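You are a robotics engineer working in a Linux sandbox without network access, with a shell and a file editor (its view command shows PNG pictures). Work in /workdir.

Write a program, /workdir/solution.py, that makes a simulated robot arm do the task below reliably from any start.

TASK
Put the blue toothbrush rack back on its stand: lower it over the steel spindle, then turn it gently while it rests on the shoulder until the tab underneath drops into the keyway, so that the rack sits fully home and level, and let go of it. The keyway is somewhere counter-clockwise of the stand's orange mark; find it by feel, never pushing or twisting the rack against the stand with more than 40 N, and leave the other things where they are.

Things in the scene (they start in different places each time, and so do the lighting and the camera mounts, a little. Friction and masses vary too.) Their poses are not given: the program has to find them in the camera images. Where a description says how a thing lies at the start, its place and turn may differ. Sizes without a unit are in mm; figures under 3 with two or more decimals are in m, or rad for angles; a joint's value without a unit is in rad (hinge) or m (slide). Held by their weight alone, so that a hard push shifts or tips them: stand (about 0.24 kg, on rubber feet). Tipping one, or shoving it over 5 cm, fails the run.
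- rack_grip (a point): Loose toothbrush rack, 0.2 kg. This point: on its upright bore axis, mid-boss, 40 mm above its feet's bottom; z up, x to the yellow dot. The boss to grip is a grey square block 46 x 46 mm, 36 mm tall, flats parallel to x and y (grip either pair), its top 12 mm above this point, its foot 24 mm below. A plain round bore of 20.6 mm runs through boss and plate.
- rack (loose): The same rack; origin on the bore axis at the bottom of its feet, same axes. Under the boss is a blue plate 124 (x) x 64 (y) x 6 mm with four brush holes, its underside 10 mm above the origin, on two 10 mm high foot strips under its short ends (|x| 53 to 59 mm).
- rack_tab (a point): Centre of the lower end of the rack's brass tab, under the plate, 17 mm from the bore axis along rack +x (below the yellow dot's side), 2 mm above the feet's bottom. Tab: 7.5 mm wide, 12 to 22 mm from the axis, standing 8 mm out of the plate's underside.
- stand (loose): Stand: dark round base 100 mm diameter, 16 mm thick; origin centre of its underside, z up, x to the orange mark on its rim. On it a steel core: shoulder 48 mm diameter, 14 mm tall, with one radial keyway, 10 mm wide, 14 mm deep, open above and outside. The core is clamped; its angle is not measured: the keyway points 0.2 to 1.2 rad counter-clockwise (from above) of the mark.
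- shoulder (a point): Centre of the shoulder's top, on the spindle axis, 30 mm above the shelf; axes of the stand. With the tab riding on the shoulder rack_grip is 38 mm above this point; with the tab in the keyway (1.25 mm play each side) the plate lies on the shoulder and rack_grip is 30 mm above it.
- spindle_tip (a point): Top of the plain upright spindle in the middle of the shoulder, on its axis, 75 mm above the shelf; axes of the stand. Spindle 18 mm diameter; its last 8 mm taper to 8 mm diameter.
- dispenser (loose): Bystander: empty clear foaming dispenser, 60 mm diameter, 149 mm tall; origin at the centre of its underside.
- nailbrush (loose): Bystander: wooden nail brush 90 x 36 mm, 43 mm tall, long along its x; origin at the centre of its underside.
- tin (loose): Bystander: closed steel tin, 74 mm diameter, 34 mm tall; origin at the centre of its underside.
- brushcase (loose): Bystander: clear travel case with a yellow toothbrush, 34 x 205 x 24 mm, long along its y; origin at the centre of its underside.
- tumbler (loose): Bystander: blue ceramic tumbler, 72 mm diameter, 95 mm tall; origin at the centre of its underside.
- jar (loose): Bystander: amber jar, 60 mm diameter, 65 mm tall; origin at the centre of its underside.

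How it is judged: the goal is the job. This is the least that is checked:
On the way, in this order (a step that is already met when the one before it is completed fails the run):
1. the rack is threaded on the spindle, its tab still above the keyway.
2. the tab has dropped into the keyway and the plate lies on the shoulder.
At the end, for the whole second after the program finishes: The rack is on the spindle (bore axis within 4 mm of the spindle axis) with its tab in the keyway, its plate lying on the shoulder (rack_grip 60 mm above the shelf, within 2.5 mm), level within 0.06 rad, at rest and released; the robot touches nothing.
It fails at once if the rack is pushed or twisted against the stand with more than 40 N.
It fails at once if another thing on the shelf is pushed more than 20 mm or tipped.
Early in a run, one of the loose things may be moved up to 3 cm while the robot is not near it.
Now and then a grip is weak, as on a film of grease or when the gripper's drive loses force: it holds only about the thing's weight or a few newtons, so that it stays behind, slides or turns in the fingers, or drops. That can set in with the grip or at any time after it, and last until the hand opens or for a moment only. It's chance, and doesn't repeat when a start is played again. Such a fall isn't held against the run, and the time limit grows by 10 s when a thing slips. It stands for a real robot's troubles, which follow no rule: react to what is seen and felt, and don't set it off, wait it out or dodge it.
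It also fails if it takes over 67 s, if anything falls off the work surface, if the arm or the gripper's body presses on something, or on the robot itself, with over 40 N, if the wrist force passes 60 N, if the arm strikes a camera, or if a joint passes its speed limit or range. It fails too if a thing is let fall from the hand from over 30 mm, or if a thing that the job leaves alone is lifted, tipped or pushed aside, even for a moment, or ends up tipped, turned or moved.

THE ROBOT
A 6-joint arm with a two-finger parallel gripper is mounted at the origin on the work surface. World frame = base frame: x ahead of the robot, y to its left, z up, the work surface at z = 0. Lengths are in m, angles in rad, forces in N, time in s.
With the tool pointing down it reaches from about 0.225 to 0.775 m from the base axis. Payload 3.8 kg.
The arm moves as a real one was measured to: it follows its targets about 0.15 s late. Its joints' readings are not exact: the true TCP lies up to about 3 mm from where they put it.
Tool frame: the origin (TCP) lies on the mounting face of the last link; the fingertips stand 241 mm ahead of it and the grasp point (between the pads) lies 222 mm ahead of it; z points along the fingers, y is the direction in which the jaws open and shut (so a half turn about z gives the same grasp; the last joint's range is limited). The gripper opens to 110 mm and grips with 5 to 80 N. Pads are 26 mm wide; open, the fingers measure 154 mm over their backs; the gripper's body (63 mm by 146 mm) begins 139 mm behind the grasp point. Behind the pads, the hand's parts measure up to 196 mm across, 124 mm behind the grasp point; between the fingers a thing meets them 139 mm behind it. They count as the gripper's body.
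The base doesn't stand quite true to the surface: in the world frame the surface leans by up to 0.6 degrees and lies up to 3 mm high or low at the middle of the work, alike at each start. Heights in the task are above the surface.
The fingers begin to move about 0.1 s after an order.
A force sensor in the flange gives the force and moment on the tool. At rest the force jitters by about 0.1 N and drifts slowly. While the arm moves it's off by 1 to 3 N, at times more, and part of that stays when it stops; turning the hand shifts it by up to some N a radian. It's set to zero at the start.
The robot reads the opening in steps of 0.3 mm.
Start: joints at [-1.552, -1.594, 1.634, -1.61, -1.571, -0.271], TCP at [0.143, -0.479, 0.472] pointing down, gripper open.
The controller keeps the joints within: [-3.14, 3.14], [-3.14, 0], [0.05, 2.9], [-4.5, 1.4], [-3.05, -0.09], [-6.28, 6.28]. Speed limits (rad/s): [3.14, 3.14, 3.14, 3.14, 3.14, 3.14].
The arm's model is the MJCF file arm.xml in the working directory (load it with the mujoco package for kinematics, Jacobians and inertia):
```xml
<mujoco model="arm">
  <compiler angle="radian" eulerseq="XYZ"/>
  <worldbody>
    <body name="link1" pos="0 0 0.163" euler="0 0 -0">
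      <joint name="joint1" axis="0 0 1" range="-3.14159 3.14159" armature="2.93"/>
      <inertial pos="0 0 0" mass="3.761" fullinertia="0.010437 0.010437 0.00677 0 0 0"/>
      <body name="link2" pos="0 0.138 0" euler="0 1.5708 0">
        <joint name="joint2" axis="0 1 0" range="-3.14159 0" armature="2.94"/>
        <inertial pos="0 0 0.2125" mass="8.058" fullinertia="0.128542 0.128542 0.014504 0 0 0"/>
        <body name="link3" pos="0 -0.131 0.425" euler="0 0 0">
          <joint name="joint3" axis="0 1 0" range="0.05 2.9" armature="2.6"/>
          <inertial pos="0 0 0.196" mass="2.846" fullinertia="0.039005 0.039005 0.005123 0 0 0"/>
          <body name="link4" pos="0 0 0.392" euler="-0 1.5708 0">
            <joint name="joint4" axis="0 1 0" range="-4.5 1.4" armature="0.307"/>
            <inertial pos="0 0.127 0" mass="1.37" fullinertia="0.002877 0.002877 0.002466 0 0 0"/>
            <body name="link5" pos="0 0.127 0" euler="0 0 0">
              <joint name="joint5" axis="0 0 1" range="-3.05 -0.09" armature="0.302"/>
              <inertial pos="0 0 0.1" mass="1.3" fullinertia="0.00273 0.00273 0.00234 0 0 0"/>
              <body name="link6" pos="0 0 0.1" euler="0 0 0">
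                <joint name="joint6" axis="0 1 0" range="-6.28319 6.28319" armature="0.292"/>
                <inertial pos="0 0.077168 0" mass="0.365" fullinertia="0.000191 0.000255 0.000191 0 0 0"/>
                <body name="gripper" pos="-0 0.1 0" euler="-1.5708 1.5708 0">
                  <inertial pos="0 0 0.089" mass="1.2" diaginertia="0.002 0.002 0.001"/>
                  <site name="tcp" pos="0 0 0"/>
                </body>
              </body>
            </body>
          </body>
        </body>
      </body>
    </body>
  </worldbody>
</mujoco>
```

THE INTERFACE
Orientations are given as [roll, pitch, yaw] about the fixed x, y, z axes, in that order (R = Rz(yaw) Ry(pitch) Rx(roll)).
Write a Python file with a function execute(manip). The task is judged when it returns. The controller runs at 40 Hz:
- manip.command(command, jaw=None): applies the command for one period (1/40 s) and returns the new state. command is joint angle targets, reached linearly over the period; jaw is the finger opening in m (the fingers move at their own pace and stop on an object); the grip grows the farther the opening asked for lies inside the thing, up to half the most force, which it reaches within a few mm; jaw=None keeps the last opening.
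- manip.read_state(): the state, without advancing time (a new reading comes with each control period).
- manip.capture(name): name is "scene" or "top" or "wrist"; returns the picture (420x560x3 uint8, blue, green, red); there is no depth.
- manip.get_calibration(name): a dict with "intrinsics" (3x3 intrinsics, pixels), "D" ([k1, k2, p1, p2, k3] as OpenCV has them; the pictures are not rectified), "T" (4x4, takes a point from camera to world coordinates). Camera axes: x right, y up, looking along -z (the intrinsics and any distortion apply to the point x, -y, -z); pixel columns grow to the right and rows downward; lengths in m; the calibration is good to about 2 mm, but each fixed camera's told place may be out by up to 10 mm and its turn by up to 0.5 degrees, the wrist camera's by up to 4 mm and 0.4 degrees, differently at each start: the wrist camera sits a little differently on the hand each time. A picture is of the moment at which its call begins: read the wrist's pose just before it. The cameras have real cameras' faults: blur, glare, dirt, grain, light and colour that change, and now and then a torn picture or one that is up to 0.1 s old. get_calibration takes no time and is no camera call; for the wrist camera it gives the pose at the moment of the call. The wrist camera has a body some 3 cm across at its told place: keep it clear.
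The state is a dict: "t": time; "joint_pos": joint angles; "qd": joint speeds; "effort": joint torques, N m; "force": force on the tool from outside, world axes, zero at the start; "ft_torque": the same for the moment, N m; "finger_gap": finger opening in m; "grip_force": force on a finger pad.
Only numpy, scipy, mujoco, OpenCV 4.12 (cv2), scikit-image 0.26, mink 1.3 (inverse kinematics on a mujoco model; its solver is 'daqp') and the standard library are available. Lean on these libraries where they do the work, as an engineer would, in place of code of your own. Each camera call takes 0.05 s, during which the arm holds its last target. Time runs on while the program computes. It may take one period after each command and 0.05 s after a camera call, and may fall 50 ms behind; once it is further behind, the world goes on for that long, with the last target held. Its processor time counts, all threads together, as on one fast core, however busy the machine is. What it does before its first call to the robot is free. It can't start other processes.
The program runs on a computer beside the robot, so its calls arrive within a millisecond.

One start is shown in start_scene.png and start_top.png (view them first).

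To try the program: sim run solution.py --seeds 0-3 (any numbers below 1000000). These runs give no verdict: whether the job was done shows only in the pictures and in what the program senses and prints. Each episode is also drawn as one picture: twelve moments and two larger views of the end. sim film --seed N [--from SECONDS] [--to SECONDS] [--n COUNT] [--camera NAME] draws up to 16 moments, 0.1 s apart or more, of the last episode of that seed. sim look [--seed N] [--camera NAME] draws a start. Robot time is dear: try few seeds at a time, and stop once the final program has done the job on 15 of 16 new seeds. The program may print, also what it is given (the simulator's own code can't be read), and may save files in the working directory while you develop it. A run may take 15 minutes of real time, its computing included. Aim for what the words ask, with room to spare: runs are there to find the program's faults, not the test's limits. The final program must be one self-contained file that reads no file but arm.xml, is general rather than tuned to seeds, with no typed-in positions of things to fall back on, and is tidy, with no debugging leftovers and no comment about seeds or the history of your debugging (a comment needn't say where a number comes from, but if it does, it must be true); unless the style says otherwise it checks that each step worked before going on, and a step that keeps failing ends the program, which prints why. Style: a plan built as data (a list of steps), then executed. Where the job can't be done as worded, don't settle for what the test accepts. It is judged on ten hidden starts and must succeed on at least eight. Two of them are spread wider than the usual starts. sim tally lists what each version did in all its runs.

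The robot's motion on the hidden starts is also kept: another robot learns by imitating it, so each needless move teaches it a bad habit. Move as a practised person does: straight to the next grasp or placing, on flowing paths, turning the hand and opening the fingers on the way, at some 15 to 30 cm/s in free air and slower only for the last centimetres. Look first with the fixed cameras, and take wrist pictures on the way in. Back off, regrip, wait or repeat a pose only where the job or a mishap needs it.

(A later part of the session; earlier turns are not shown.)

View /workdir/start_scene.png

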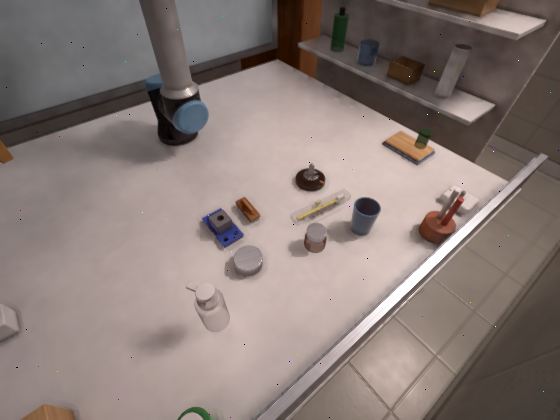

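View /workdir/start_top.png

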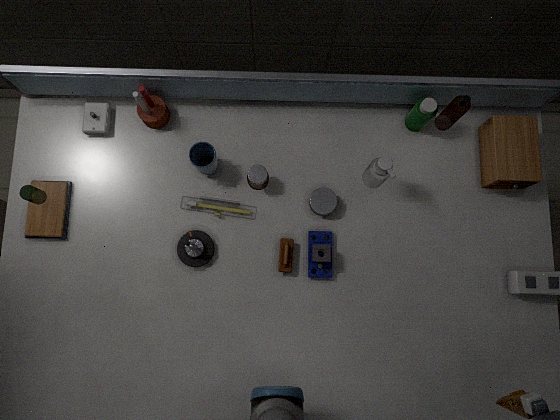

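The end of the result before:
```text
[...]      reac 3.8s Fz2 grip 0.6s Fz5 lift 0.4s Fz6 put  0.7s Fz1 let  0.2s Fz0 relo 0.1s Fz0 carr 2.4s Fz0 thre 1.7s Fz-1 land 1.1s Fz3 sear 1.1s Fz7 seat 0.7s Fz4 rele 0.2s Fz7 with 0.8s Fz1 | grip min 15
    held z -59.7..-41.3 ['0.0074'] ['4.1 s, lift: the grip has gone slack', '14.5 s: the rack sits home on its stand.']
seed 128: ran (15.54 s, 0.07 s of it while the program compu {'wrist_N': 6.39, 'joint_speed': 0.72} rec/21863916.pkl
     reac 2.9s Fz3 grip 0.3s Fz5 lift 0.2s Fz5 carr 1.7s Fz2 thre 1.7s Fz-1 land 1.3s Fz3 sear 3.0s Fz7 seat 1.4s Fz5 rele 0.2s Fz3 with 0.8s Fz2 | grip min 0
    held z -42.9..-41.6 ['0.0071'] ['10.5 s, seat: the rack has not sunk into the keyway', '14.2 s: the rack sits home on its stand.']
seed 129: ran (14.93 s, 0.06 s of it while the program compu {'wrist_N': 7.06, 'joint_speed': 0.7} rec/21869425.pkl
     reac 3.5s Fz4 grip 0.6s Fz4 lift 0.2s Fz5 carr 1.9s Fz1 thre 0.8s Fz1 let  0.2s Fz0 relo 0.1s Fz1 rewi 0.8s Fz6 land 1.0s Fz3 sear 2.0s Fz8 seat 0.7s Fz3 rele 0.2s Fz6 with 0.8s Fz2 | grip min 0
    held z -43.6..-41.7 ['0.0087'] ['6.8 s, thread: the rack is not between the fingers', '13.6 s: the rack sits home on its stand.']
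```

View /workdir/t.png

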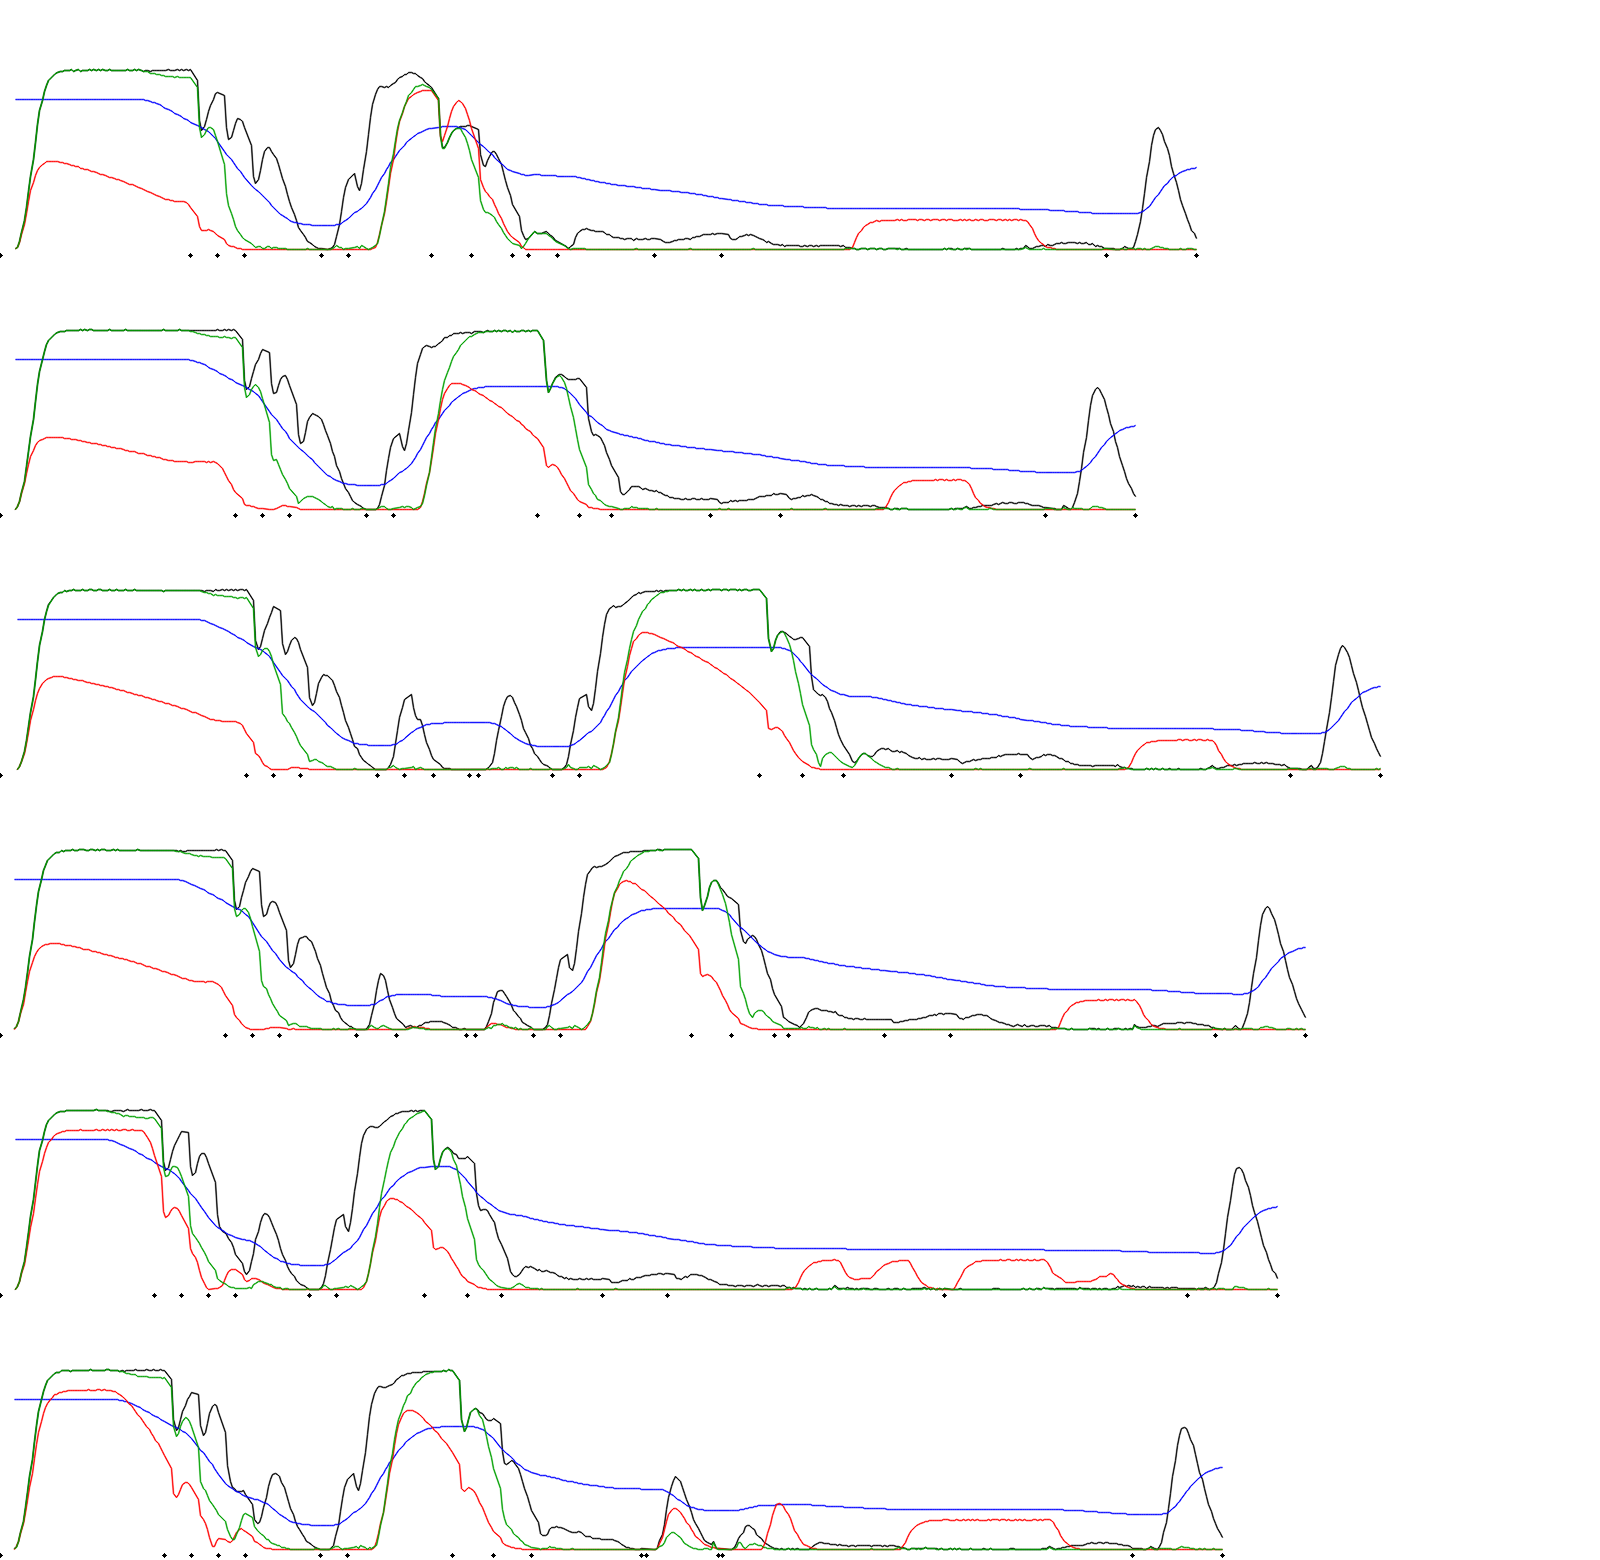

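```bash
cd /workdir; cp solution.py sol_dbg.py; sed -i '/DBG/d' solution.py; awk 'length>120{print FILENAME": "FNR}' solution.py; python -m pyflakes solution.py 2>/dev/null; sed -n '1,110p;330,900p' solution.py
```

```text
solution.py: 760
solution.py: 835
"""Put the toothbrush rack back on its stand.

The fixed cameras find rack and stand roughly; wrist pictures taken on the way in refine them.
The rack is lowered over the spindle in line with the orange mark and turned counter-clockwise
under a light press until its tab drops into the keyway.

Poses are [x, y, z, roll, pitch, yaw]; lengths in m, angles in rad, forces in N.
The hand frame sits at the grasp point with z up and y along the jaws; the camera is on its -x side.
"""
from collections import Counter, deque
from dataclasses import dataclass
from typing import Callable

import cv2
import mink
import mujoco
import numpy as np
from scipy.spatial.transform import Rotation

cv2.setNumThreads(1)

# ---------------------------------------------------------------- the things

PLATE_HALF, PLATE_Z = (0.062, 0.032), (0.010, 0.016)
BOSS_HALF, BOSS_Z = (0.023, 0.023), (0.016, 0.052)
BORE_RADIUS = 0.0103
HOLE_CENTRE, HOLE_RADIUS = (0.046, 0.017), 0.0075
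DOT_X = 0.032
TAB_RADIUS = 0.017
BASE_RADIUS, BASE_Z = 0.050, (0.0, 0.016)
SHOULDER_RADIUS, SHOULDER_Z = 0.024, 0.030
MARK_RADII = np.linspace(0.037, 0.047, 5)
KEYWAY_LAST = 1.2           # farthest the keyway lies from the mark

# Heights of the rack's feet above the shelf.
CARRY_Z = 0.165             # clears the tallest bystander
HOVER_Z = 0.082             # clears the spindle
RIDING_Z = 0.028            # tab on the shoulder
HOME_Z = 0.020              # plate on the shoulder

# ---------------------------------------------------------------- the robot

PERIOD = 0.025
GRASP_REACH = 0.222         # from the flange to the grasp point
FINGER_SECTIONS = ((-0.019, 0.010, 0.002), (0.032, 0.013, 0.016), (0.082, 0.015, 0.034), (0.122, 0.020, 0.050))
BODY_ROW = 350              # the gripper's body fills the wrist picture from about this row down
WORK_AREA = np.array([0.2, -0.5]), (0.6, 1.0)       # corner and size

SPEED, ACCELERATION = 0.30, 0.9
TURN_SPEED, TURN_ACCELERATION = 1.6, 4.5
JOINT_SPEED = 2.6
WRIST_RANGE = 6.1

GRIP_Z = 0.041              # grasp point above the rack's feet
JAW_OPEN, JAW_SHUT = 0.076, 0.034
FIRM_GRIP = 15.0
MOST_SAG = 0.010            # how far the rack may slide out of the fingers
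MOST_LEAN = 0.45            # of a fallen rack that can still be gripped from above
PRESS = 5.0
FORCE_LIMIT = 25.0
WALL_TWIST = 0.09           # N m
SEARCH_RATE = 0.3
LOOK_EVERY = 0.3
CLOSE = 0.085               # height above the grip from which the rack is last looked at
PICTURE_AGE = 0.1           # a picture may be this old
ATTEMPTS = 3


def wrap(angle):
    return (angle + np.pi) % (2 * np.pi) - np.pi


def to_matrix(pose):
    matrix = np.eye(4)
    matrix[:3, :3] = Rotation.from_euler("xyz", pose[3:]).as_matrix()
    matrix[:3, 3] = pose[:3]
    return matrix


def to_pose(matrix):
    return np.r_[matrix[:3, 3], Rotation.from_matrix(matrix[:3, :3]).as_euler("xyz")]


def upright(x, y, z, yaw):
    return np.array([x, y, z, 0.0, 0.0, yaw])


def levelled(pose):
    return upright(*pose[[0, 1, 2, 5]])


def lean(pose):
    return np.hypot(*pose[3:5])


def shifted(pose, z=0.0, yaw=0.0):
    """A pose moved along and about its own z axis."""
    return to_pose(to_matrix(pose) @ to_matrix(upright(0, 0, z, yaw)))


def apart(a, b):
    """Horizontal distance between two poses."""
    return np.hypot(*(a[:2] - b[:2]))


def transform(matrix, points):
    return points @ matrix[:3, :3].T + matrix[:3, 3]


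def box_corners(half, heights):
        spots = np.array([[(side * (DOT_X + dx), dy, PLATE_Z[1]) for dx in (0, 0.002) for dy in (-0.002, 0.002)]
                          for side in (1, -1)])
        matrix = to_matrix(pose)
        pixels = self.project(transform(matrix, spots))
        seen = sample(self.without(transform(matrix, BOSS), 1), pixels, cv2.INTER_NEAREST).all(axis=1)
        colour = np.log(sample(self.colour, pixels).mean(axis=1) + 6)
        yellowness = np.clip(colour[:, 1:].mean(axis=1) - colour[:, 0], -0.4, 0.4) * seen
        return yellowness[0] - yellowness[1]

    def find_mark(self, pose):
        """Direction of the stand's orange mark, or None if it does not stand out."""
        angles = np.arange(180) * np.pi / 90
        spokes = MARK_RADII[None, :, None] * np.c_[np.cos(angles), np.sin(angles), 0 * angles][:, None]
        pixels = self.project(pose[:3] + (0, 0, BASE_Z[1]) + spokes)
        seen = sample(self.clear, pixels, cv2.INTER_NEAREST).all(axis=1)
        colour = sample(self.colour, pixels)
        orange = np.sort(colour[..., 2] - colour[..., 0], axis=1)[:, :4].mean(axis=1)
        ridge = orange - np.maximum(np.roll(orange, 6), np.roll(orange, -6))
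        ridge *= seen & np.roll(seen, 6) & np.roll(seen, -6)
        peak = ridge.argmax()
        near = np.abs(wrap(angles - angles[peak])) < 0.15
        if ridge[peak] < 2.5 * (ridge[~near].max() + 3):
            return None
        return np.angle(np.sum(np.maximum(ridge[near] - 0.4 * ridge[peak], 0) * np.exp(1j * angles[near])))


def around(pose, half):
    """Corner and size of a square about a pose."""
    return pose[:2] - half, (2 * half, 2 * half)


# ---------------------------------------------------------------- motion

class Arm:
    """Steers a frame fixed to the hand along smooth paths, one control period at a time."""

    HAND = to_matrix([0, 0, GRASP_REACH, np.pi, 0, 0])      # in the TCP frame

    def __init__(self, manip):
        self.manip = manip
        model = mujoco.MjModel.from_xml_path("arm.xml")
        self.commanded, self.sensed = mink.Configuration(model), mink.Configuration(model)
        self.task = mink.FrameTask("tcp", "site", position_cost=1.0, orientation_cost=1.0)
        self.limits = [mink.ConfigurationLimit(model)]
        self.state = manip.read_state()
        self.commanded.update(self.state["joint_pos"])
        self.velocity = np.zeros(6)
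        self.jaw = None
        self.states = deque([self.state], maxlen=8)
        self.steer(np.eye(4))

    @property
    def time(self):
        return self.state["t"]

    def hand_of(self, configuration):
        return configuration.get_transform_frame_to_world("tcp", "site").as_matrix() @ self.HAND

    def hand(self, ago=0.0):
        """The hand frame as the joints read, now or a moment ago."""
        state = min([self.state, *self.states], key=lambda s: abs(s["t"] - (self.time - ago)))
        self.sensed.update(state["joint_pos"])
        return self.hand_of(self.sensed)

    def actual(self):
        """Pose of the steered frame as the joints read."""
        return to_pose(self.hand() @ self.frame)

    def drift(self, point):
        """How far a wrist picture of the greatest age would misplace a point."""
        return transform(self.hand() @ np.linalg.inv(self.hand(PICTURE_AGE)), point) - point

    def steer(self, frame):
        """From now on steer this frame, given in the hand frame."""
        self.frame = frame
        self.pose = to_pose(self.hand_of(self.commanded) @ frame)

    def turn_to(self, goal, then=0.0):
        """The shortest turn to the goal's yaw that keeps the last joint in range, also over `then` more."""
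        swing = wrap(np.arctan2(goal[1], goal[0]) - np.arctan2(self.pose[1], self.pose[0]))
        turns = wrap(goal[5] - self.pose[5]) + 2 * np.pi * np.array([0, -1, 1])
        joint = self.commanded.q[5] + swing - turns
        allowed = np.maximum(np.abs(joint), np.abs(joint - then)) < WRIST_RANGE
        return min(turns[allowed], key=abs)

    def glide(self, goal, speed=SPEED, turn=None):
        """One period towards a goal, braking so as to arrive gently. `turn` overrides the way round."""
        def closing(error, top, acceleration):
            ease = 0.07 * acceleration
            return limited(error * 1e9, min(top, np.sqrt(2 * acceleration * np.linalg.norm(error) + ease ** 2) - ease))

        axes = to_matrix(goal)[:3, :3]
        error = goal - self.pose
        error[:3] = error[:3] @ axes
        error[5] = wrap(error[5]) if turn is None else turn
        travel_time = np.linalg.norm(error[:2]) / speed + 1e-6
        turn_time = np.linalg.norm(error[3:]) / TURN_SPEED + 1e-6
        across = closing(error[:2], speed * np.clip(1.2 * travel_time / turn_time, 0.5, 1), ACCELERATION)
        vertical = closing(error[2:3], speed, ACCELERATION)
        turning = closing(error[3:], TURN_SPEED * np.clip(1.5 * turn_time / travel_time, 0.3, 1), TURN_ACCELERATION)
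        self.move(np.r_[axes @ limited(np.r_[across, vertical], speed), turning])

    def move(self, velocity):
        """One period at this velocity, or as near it as the accelerations allow."""
        change = velocity - self.velocity
        self.velocity += np.r_[limited(change[:3], 1.4 * ACCELERATION * PERIOD),
                               limited(change[3:], 1.4 * TURN_ACCELERATION * PERIOD)]
        self.pose = self.pose + self.velocity * PERIOD
        self.task.set_target(mink.SE3.from_matrix(to_matrix(self.pose) @ np.linalg.inv(self.HAND @ self.frame)))
        start = self.commanded.q
        for _ in range(2):
            rate = mink.solve_ik(self.commanded, [self.task], PERIOD, "daqp", damping=1e-8, limits=self.limits)
            self.commanded.integrate_inplace(rate, PERIOD)
        stride = self.commanded.q - start
        self.commanded.update(start + stride * min(1.0, JOINT_SPEED * PERIOD / (np.abs(stride).max() + 1e-12)))
        self.state = self.manip.command(self.commanded.q, self.jaw)
        self.states.append(self.state)

    def hold(self):
        self.move(np.zeros(6))

    def stop(self):
        """Brake and let the arm catch up with its target."""
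        while np.abs(self.velocity).max() > 1e-6:
            self.hold()
        for _ in range(6):
            self.hold()

    def wrench(self, count=2):
        """Force and moment, averaged over the last few periods."""
        return np.mean([np.r_[s["force"], s["ft_torque"]] for s in list(self.states)[-count:]], axis=0)

    def fixed_picture(self, name):
        return Picture(self.manip.capture(name), self.manip.get_calibration(name))

    def wrist_picture(self):
        """A wrist picture with the gripper masked out, and the hand frame at that moment."""
        self.state = self.manip.read_state()
        calibration, hand = self.manip.get_calibration("wrist"), self.hand()
        picture = Picture(self.manip.capture("wrist"), calibration)
        picture.clear[BODY_ROW:] = 0
        for side in (-1, 1):
            finger = [(x, side * (self.state["finger_gap"] / 2 + y), z)
                      for z, width, back in FINGER_SECTIONS for x in (-width, width) for y in (0, back)]
            picture.clear = picture.without(transform(hand, np.array(finger)), 4)
        return picture, hand


# ---------------------------------------------------------------- the job

class Mishap(Exception):
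    """A step did not work."""


class Slip(Mishap):
    """The rack has to be gripped afresh."""


def freshened(position, expected, drift):
    """A sighted position less as much of its surprise as an old picture would explain."""
    return position - drift * np.clip((position - expected) @ drift / (drift @ drift + 1e-12), 0, 1)


class Job:
    """What is known about the scene, and the steps that act on it."""

    def __init__(self, manip):
        self.arm = Arm(manip)
        self.rack = None            # its pose when last out of the hand
        self.dot = 0.0              # evidence that the dot is on the +x side of that pose
        self.stand = None           # its pose, with the mark's yaw
        self.marks = []             # sightings of that yaw
        self.gripped = False
        self.tilt = 0.0             # of the rack in the fingers, as last seen
        self.threaded = False
        self.sweeps = 0             # searches for the keyway that came to nothing
        self.riding_z = None        # height of the rack with its tab on the shoulder
        self.blocked = False        # whether the turn ended against the keyway's wall
        self.zero = np.zeros(6)     # force sensor reading with nothing touched

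    # ---- looking

    def note_rack(self, picture, pose):
        """Take over a new rack pose, turned to the side that the dot has been seen on."""
        if self.rack is not None and abs(wrap(pose[5] - self.rack[5])) > np.pi / 2:
            self.dot = -self.dot
        self.dot += picture.dot_vote(pose)
        self.rack = shifted(pose, yaw=np.pi * (self.dot < 0))
        self.dot = abs(self.dot)

    def note_mark(self, picture, pose):
        """Add a sighting of the mark; one that shows the stand to have turned replaces the earlier ones."""
        mark = picture.find_mark(pose)
        if mark is not None:
            self.marks = [m for m in self.marks if abs(wrap(m - mark)) < 0.15] + [mark]
            self.stand[5] = mark + np.median(wrap(np.array(self.marks) - mark))

    def sight_rack(self):
        """Look for the free rack near where it was. Returns the picture and the sighting."""
        picture, _ = self.arm.wrist_picture()
        tilt = 0.1 if lean(self.rack) > 0.01 else FIXED
        seen = picture.fit_rack(self.rack, roll=tilt, pitch=tilt)
        if seen.support < 0.7:
            seen = best([seen, picture.find_rack(*around(self.rack, 0.12), self.rack[2], [self.rack[5]])])
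        return picture, seen

    def sight_stand(self, picture):
        """Look for the stand near where it was."""
        seen = picture.fit_stand(self.stand)
        if seen.support < 0.75:
            seen = best([seen, picture.find_stand(*around(self.stand, 0.11), self.stand[2])])
        return seen

    def watch_load(self):
        """Measure where the rack sits in the hand and steer that. Returns the picture with the rack masked out."""
        picture, hand = self.arm.wrist_picture()
        expected = to_pose(hand @ self.arm.frame)
        seen = picture.fit_rack(expected, roll=0.1)
        for slide in (-0.012, -0.024, 0.010):
            if seen.support < 0.65:
                seen = best([seen, picture.fit_rack(shifted(expected, z=slide), roll=0.1)])
        held = to_pose(np.linalg.inv(hand) @ to_matrix(seen.pose))
        if seen.good:
            # The rack can only tilt about the jaws' axis; a slight tilt counts once it has been seen twice.
            tilted = abs(held[3]) > 0.15 or min(abs(held[3]), abs(self.tilt)) > 0.05
            self.tilt, held[3:5] = held[3], (held[3] * tilted, 0.0)
            seen = picture.fit_rack(to_pose(hand @ to_matrix(held)))
        if seen.good:
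            self.arm.steer(np.linalg.inv(hand) @ to_matrix(seen.pose))
        for part in (PLATE, BOSS):
            picture.clear = picture.without(transform(hand @ self.arm.frame, part), 2)
        return picture

    # ---- feeling

    def within(self, seconds, failure):
        """Loop for at most this long."""
        end = self.arm.time + seconds
        while self.arm.time < end:
            yield
        raise Mishap(failure)

    def holding(self):
        return self.gripped and abs(self.arm.state["finger_gap"] - 2 * BOSS_HALF[0]) < 0.005
< truncated lines 357-371 >
...ce and twist on the rack.

        The sideways force comes from the moment at the flange, which is far quieter than the force reading.
        """
        wrench = self.arm.wrench() - self.zero
        return wrench[2], np.array([-wrench[4], wrench[3]]) / (GRASP_REACH + GRIP_Z - PLATE_Z[0]), wrench[5]

    def comply(self, descent, turn=0.0, slack=0.5):
        """One period at this rate of descent and turn, giving way to sideways forces above `slack`."""
        self.check_held()
        up, sideways, twist = self.contact()
        if max(up, np.linalg.norm(sideways), abs(twist) / TAB_RADIUS) > FORCE_LIMIT:
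            raise Mishap("the rack jammed")
        give = limited(0.002 * (sideways - limited(sideways, slack)), 0.012)
        self.arm.move(np.r_[give, -descent, 0, 0, turn])

    def lower(self, speed):
        """One period down the spindle, easing off as it resists."""
        up, sideways, _ = self.contact()
        self.comply(speed * np.clip(1.15 - max(up / PRESS, np.linalg.norm(sideways) / 3), -0.2, 1))

    # ---- paths

    def grip_pose(self, yaw):
        """Of the two grips across the boss along the plate, the one nearer this yaw."""
        return min((shifted(self.rack, z=GRIP_Z, yaw=side * np.pi / 2) for side in (-1, 1)),
                   key=lambda pose: abs(wrap(pose[5] - yaw)))

    def fly(self, place, lowest, then=0.0):
        """One period of the arc that takes the rack to `lowest` above a place. Returns how far it is out of line."""
        arm = self.arm
        turn = arm.turn_to(place, then)
        miss = max(apart(arm.pose, place), 0.04 * abs(turn))
        goal = shifted(place, z=np.interp(miss, (0.005, 0.02, 0.05), (lowest, 0.125, CARRY_Z)))
        if miss > 0.005 and arm.pose[2] < place[2] + 0.07:
            goal[:2], turn = arm.pose[:2], 0.0
        arm.glide(goal, turn=turn)
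        return miss

    # ---- steps

    def survey(self):
        """Find rack and stand from above; the scene camera fills in what that leaves in doubt."""
        for name in ("top", "scene"):
            picture = self.arm.fixed_picture(name)
            if self.rack is None:
                seen = picture.find_rack(*WORK_AREA, 0.0, height=FIXED)
                if seen.good:
                    self.note_rack(picture, seen.pose)
            if not self.marks:
                seen = picture.find_stand(*WORK_AREA, 0.0)
                if seen.good:
                    self.stand = seen.pose
                    self.note_mark(picture, seen.pose)
            if self.rack is not None and self.marks:
                return
        raise Mishap("the rack was not found" if self.rack is None else "the stand and its mark were not found")

    def reach(self):
        """Swing over the rack and down around its boss, watching it all the way in."""
        arm = self.arm
        arm.steer(np.eye(4))
        arm.jaw = JAW_OPEN
        yaw = arm.pose[5]
        if apart(arm.pose, self.rack) > 0.15:
            # The camera goes on the side that will lead to the stand, so that the rack does not hide it.
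            way = self.stand[:2] - self.rack[:2]
            yaw = self.rack[5] - np.copysign(np.pi / 2, wrap(np.arctan2(way[1], way[0]) - self.stand[5]))
        level = self.rack[2]
        sure, earlier, next_look = False, None, 0.0
        for _ in self.within(8, "the wrist camera could not make out the rack"):
            goal = self.grip_pose(yaw)
            turn, to_goal = arm.turn_to(goal), np.linalg.inv(to_matrix(goal))
            above = transform(to_goal, arm.actual()[:3])[2]
            miss = max(np.hypot(*transform(to_goal, arm.pose[:3])[:2]), 0.04 * abs(turn))
            if sure and above < 0.005 and miss < 0.003:
                return
            # The picture that settles it has to be taken from close by; one that is nearly so waits a moment.
            if not sure and miss < 0.06 and arm.time >= next_look and not CLOSE <= above < CLOSE + 0.03:
                next_look = arm.time + LOOK_EVERY
                picture, seen = self.sight_rack()
                if seen.good:
                    drift = arm.drift(seen.pose[:3])
                    agrees = earlier is not None and apart(seen.pose, earlier) < 0.002
                    earlier = seen.pose.copy()
                    sure = above < CLOSE and (agrees or np.hypot(*drift[:2]) < 0.003)
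                    if not sure:
                        seen.pose[:2] = freshened(seen.pose[:2], self.rack[:2], drift[:2])
                    # On the way down an old picture shows the rack too low, never too high.
                    seen.pose[2] = np.clip(seen.pose[2], self.rack[2], level + 0.010)
                    self.note_rack(picture, seen.pose)
            height = np.interp(miss, (0.006, 0.015, 0.03, 0.06, 0.25), (0, 0.05, 0.10, 0.15, 0.21))
            arm.glide(shifted(goal, z=height if sure else max(height, 0.04)), SPEED if above > 0.06 else 0.15, turn)

    def grip(self):
        arm = self.arm
        arm.jaw, self.gripped = JAW_SHUT, True
        goal = self.grip_pose(arm.pose[5])
        gaps = deque([JAW_OPEN], maxlen=3)
        for _ in self.within(1.5, "the fingers did not close on the boss"):
            arm.glide(goal)
            gaps.append(arm.state["finger_gap"])
            if np.ptp(gaps) < 0.0005 and gaps[-1] < JAW_OPEN - 0.015:
                break
        self.check_held()
        arm.steer(np.linalg.inv(arm.hand()) @ to_matrix(self.rack))
        self.watch_load()
        self.rack = arm.actual()
        if abs(self.rack[2]) < 0.008 and lean(self.rack) < 0.04:
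            self.stand[2] = self.rack[2]

    def lift(self):
        """Start upwards and see that the rack comes along."""
        arm = self.arm
        sag = self.sag()
        for _ in self.within(2, "the arm did not rise"):
            arm.glide(upright(*self.rack[:2], CARRY_Z, self.rack[5]), 0.15)
            if arm.state["grip_force"] < FIRM_GRIP:
                raise Slip("the grip has gone slack")
            if arm.actual()[2] > self.rack[2] + 0.010:
                break
        self.watch_load()
        self.check_held()
        if self.sag() > sag + 0.005:
            raise Slip("the rack stayed behind")

    def carry(self):
        """Arc over to just above the spindle, turning the tab to the mark on the way."""
        arm = self.arm
        sure, misses, last_look = False, 0, arm.time
        for _ in self.within(10, "the wrist camera could not make out the stand"):
            self.check_held()
            place = self.stand.copy()
            if misses >= 2:
                # Draw back from the camera's side, so that the rack no longer hides the stand.
                place[:2] += 0.06 * arm.hand()[:2, 0]
            miss = self.fly(place, HOVER_Z if misses < 2 else CARRY_Z, KEYWAY_LAST + 0.5)
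            now = arm.actual()
            if sure:
                if miss < 0.0015 and now[2] < self.stand[2] + HOVER_Z + 0.02:
                    return
                continue
            near = apart(now, self.stand) < 0.12
            drift = arm.drift(self.stand[:3])
            steady = miss < 0.005 and np.linalg.norm(drift * (1, 1, 0.2)) < 0.002
            due = arm.time - last_look > LOOK_EVERY * (0.5 if steady else 1.5)
            if not (due and (near or arm.state["grip_force"] < FIRM_GRIP)):
                continue
            last_look = arm.time
            picture = self.watch_load()
            if apart(now, self.rack) < apart(now, self.stand):
                self.check_sag()        # beyond half way the spindle is the nearer place to set it down
            if not near:
                continue
            seen = self.sight_stand(picture)
            if not seen.good:
                misses += steady
                continue
            if abs(arm.velocity[5]) < 0.5:
                self.note_mark(picture, seen.pose)
            if not steady:
                seen.pose[:2] = freshened(seen.pose[:2], self.stand[:2], drift[:2])
            self.stand[:2] = seen.pose[:2]
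            sure, misses = steady and (misses >= 2 or apart(now, self.stand) < 0.008), 0

    def thread(self):
        """Lower the bore over the spindle's taper and on down."""
        arm = self.arm
        for _ in self.within(3, "the arm did not reach the spindle"):
            self.check_held()
            if arm.actual()[2] < self.stand[2] + 0.073:
                break
            arm.glide(shifted(self.stand, z=RIDING_Z), np.interp(arm.pose[2] - self.stand[2], (0.075, 0.10), (0.03, 0.12)))
        self.zero = arm.wrench(6)
        next_look = arm.time + 2 * LOOK_EVERY
        for _ in self.within(5, "the rack would not go down the spindle"):
            if arm.time > next_look:
                next_look = arm.time + 3 * LOOK_EVERY
                self.watch_load()
            above = arm.pose[2] - self.stand[2]
            if above < 0.042:
                break
            self.lower(np.interp(above, (0.050, 0.055), (0.027, 0.018)))
        self.threaded = True
        self.watch_load()

    def rewind(self):
        """With the rack already on the spindle, ease it off the shoulder and turn it back to the mark."""
        arm = self.arm
        self.watch_load()
        bore = shifted(arm.pose, z=0.03)
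        goal = upright(*bore[:2], self.stand[2] + RIDING_Z + 0.008, self.stand[5] - 0.2 * self.sweeps)
        for _ in self.within(5, "the rack could not be turned back"):
            self.check_held()
            clear = arm.actual()[2] > goal[2] - 0.003
            arm.glide(goal, 0.06, arm.turn_to(goal, KEYWAY_LAST + 0.5) if clear else 0.0)
            if clear and abs(wrap(arm.pose[5] - goal[5])) < 0.01:
                break
        arm.stop()
        self.zero = arm.wrench(3)

    def land(self):
        """Bring the tab gently onto the shoulder."""
        arm = self.arm
        for _ in self.within(5, "the shoulder was not felt"):
            if self.contact()[0] > 0.6 * PRESS:
                break
            self.lower(np.interp(arm.pose[2] - self.stand[2], (0.033, 0.037), (0.007, 0.027)))
        self.riding_z = arm.actual()[2]
        if self.riding_z > self.stand[2] + RIDING_Z + 0.008:
            raise Mishap("the rack stuck above the shoulder")
        self.check_sag()

    def search(self):
        """Turn counter-clockwise under a light press until the rack sinks or its tab meets the keyway's wall."""
        arm = self.arm
        centred = arm.frame.copy()
        centred[1, 3] = 0.0         # the jaws centre the boss, whatever the camera says
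        arm.steer(centred)
        start, level = arm.pose[5], arm.actual()[2]
        twists = deque([self.contact()[2]], maxlen=30)      # the sensor's zero wanders as the hand turns
        for _ in self.within(12, "the rack would not turn"):
            up, _, twist = self.contact()
            twists.append(twist)
            self.blocked = np.median(twists) - twist > WALL_TWIST
            if self.blocked or arm.actual()[2] < level - 0.0015:
                break
            if wrap(arm.pose[5] - self.stand[5]) > KEYWAY_LAST + 0.2 * (1 + self.sweeps):
                self.sweeps += 1
                raise Mishap("the keyway was not found")
            descent = np.interp(up, (0.5, 1.5, PRESS, 3 * PRESS), (0.008, 0.002, 0, -0.006))
            rate = np.interp(up, (0.3 * PRESS, 0.6 * PRESS), (0, SEARCH_RATE))
            self.comply(descent, rate, 0.5 + 1.5 * (arm.pose[5] - start))
        self.zero[5] += np.median(twists)
        self.zero[3:5] = arm.wrench(4)[3:5]

    def seat(self):
        """Let the rack down until the plate lies on the shoulder, and see that it was the rack that sank."""
        arm = self.arm
        drop, pressed = RIDING_Z - HOME_Z, 0.0
        for _ in self.within(5, "the rack would not go home"):
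            up, _, twist = self.contact()
            depth = self.riding_z - arm.pose[2]
            pressed = pressed + PERIOD if up > 0.8 * PRESS else 0.0
            if pressed > (0 if depth > drop - 0.001 else 0.4) or depth > drop + 0.003:
                break
            speed = np.interp(depth, (drop - 0.002, drop), (0.012, 0.004))
            self.comply(speed * np.clip(1.15 - up / PRESS, -0.2, 1), np.clip(twist - np.clip(twist, -0.03, 0.03), -0.1, 0.1))
        self.watch_load()
        z = arm.actual()[2]
        if self.blocked and z < self.stand[2] + HOME_Z + drop / 2:
            self.riding_z = z + drop
        if self.riding_z - z < 0.6 * drop:
            self.check_sag()
            raise Mishap("the rack has not sunk into the keyway")

    def release(self):
        arm = self.arm
        if self.holding():
            self.rack = levelled(arm.actual())
        arm.steer(np.eye(4))
        arm.jaw, self.gripped = JAW_OPEN, False
        for _ in self.within(1.5, "the fingers did not open"):
            arm.hold()
            if arm.state["finger_gap"] > 2 * BOSS_HALF[0] + 0.012:
                return

    def rise(self, z):
        arm = self.arm
        goal = upright(*arm.pose[:2], z, arm.pose[5])
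        for _ in self.within(3, "the arm did not rise"):
            arm.glide(goal)
            if arm.actual()[2] > z - 0.002:
                return

    def withdraw(self):
        """Rise clear and see that the rack sits home."""
        self.rise(self.rack[2] + GRIP_Z + 0.08)
        for _ in range(ATTEMPTS):
            _, seen = self.sight_rack()
            if seen.good and apart(seen.pose, self.rack) < 0.006 and seen.pose[2] < self.riding_z - 0.003:
                return
        raise Mishap("the rack is not seen to sit home")

    def put_back(self):
        """Set a rack that is still in the fingers down where it came from."""
        arm = self.arm
        arm.stop()
        self.watch_load()
        place = levelled(self.rack)
        for _ in self.within(8, "the rack could not be taken back"):
            if not self.holding():
                return
            if self.fly(place, 0.008) < 0.003 and arm.actual()[2] < place[2] + 0.012:
                break
        self.zero = arm.wrench(4)
        for _ in self.within(3, "the shelf was not felt"):
            if not self.holding() or self.contact()[0] > 0.6 * PRESS or arm.actual()[2] < place[2] + 0.001:
                return
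            arm.glide(shifted(place, z=-0.003), 0.015)

    def relocate(self):
        """Find the rack wherever it has come to lie, and whether that is on the spindle."""
        arm = self.arm
        arm.stop()
        levels = self.stand[2] + np.array([0.0, RIDING_Z])
        for camera in ("wrist", "scene", "top"):
            if camera == "wrist":
                picture, _ = arm.wrist_picture()
                seen = best([picture.fit_leaning_rack(picture.find_rack(*around(arm.pose, 0.2), z)) for z in levels])
            else:
                picture = arm.fixed_picture(camera)
                seen = best([picture.find_rack(*WORK_AREA, z, height=FIXED) for z in levels])
```

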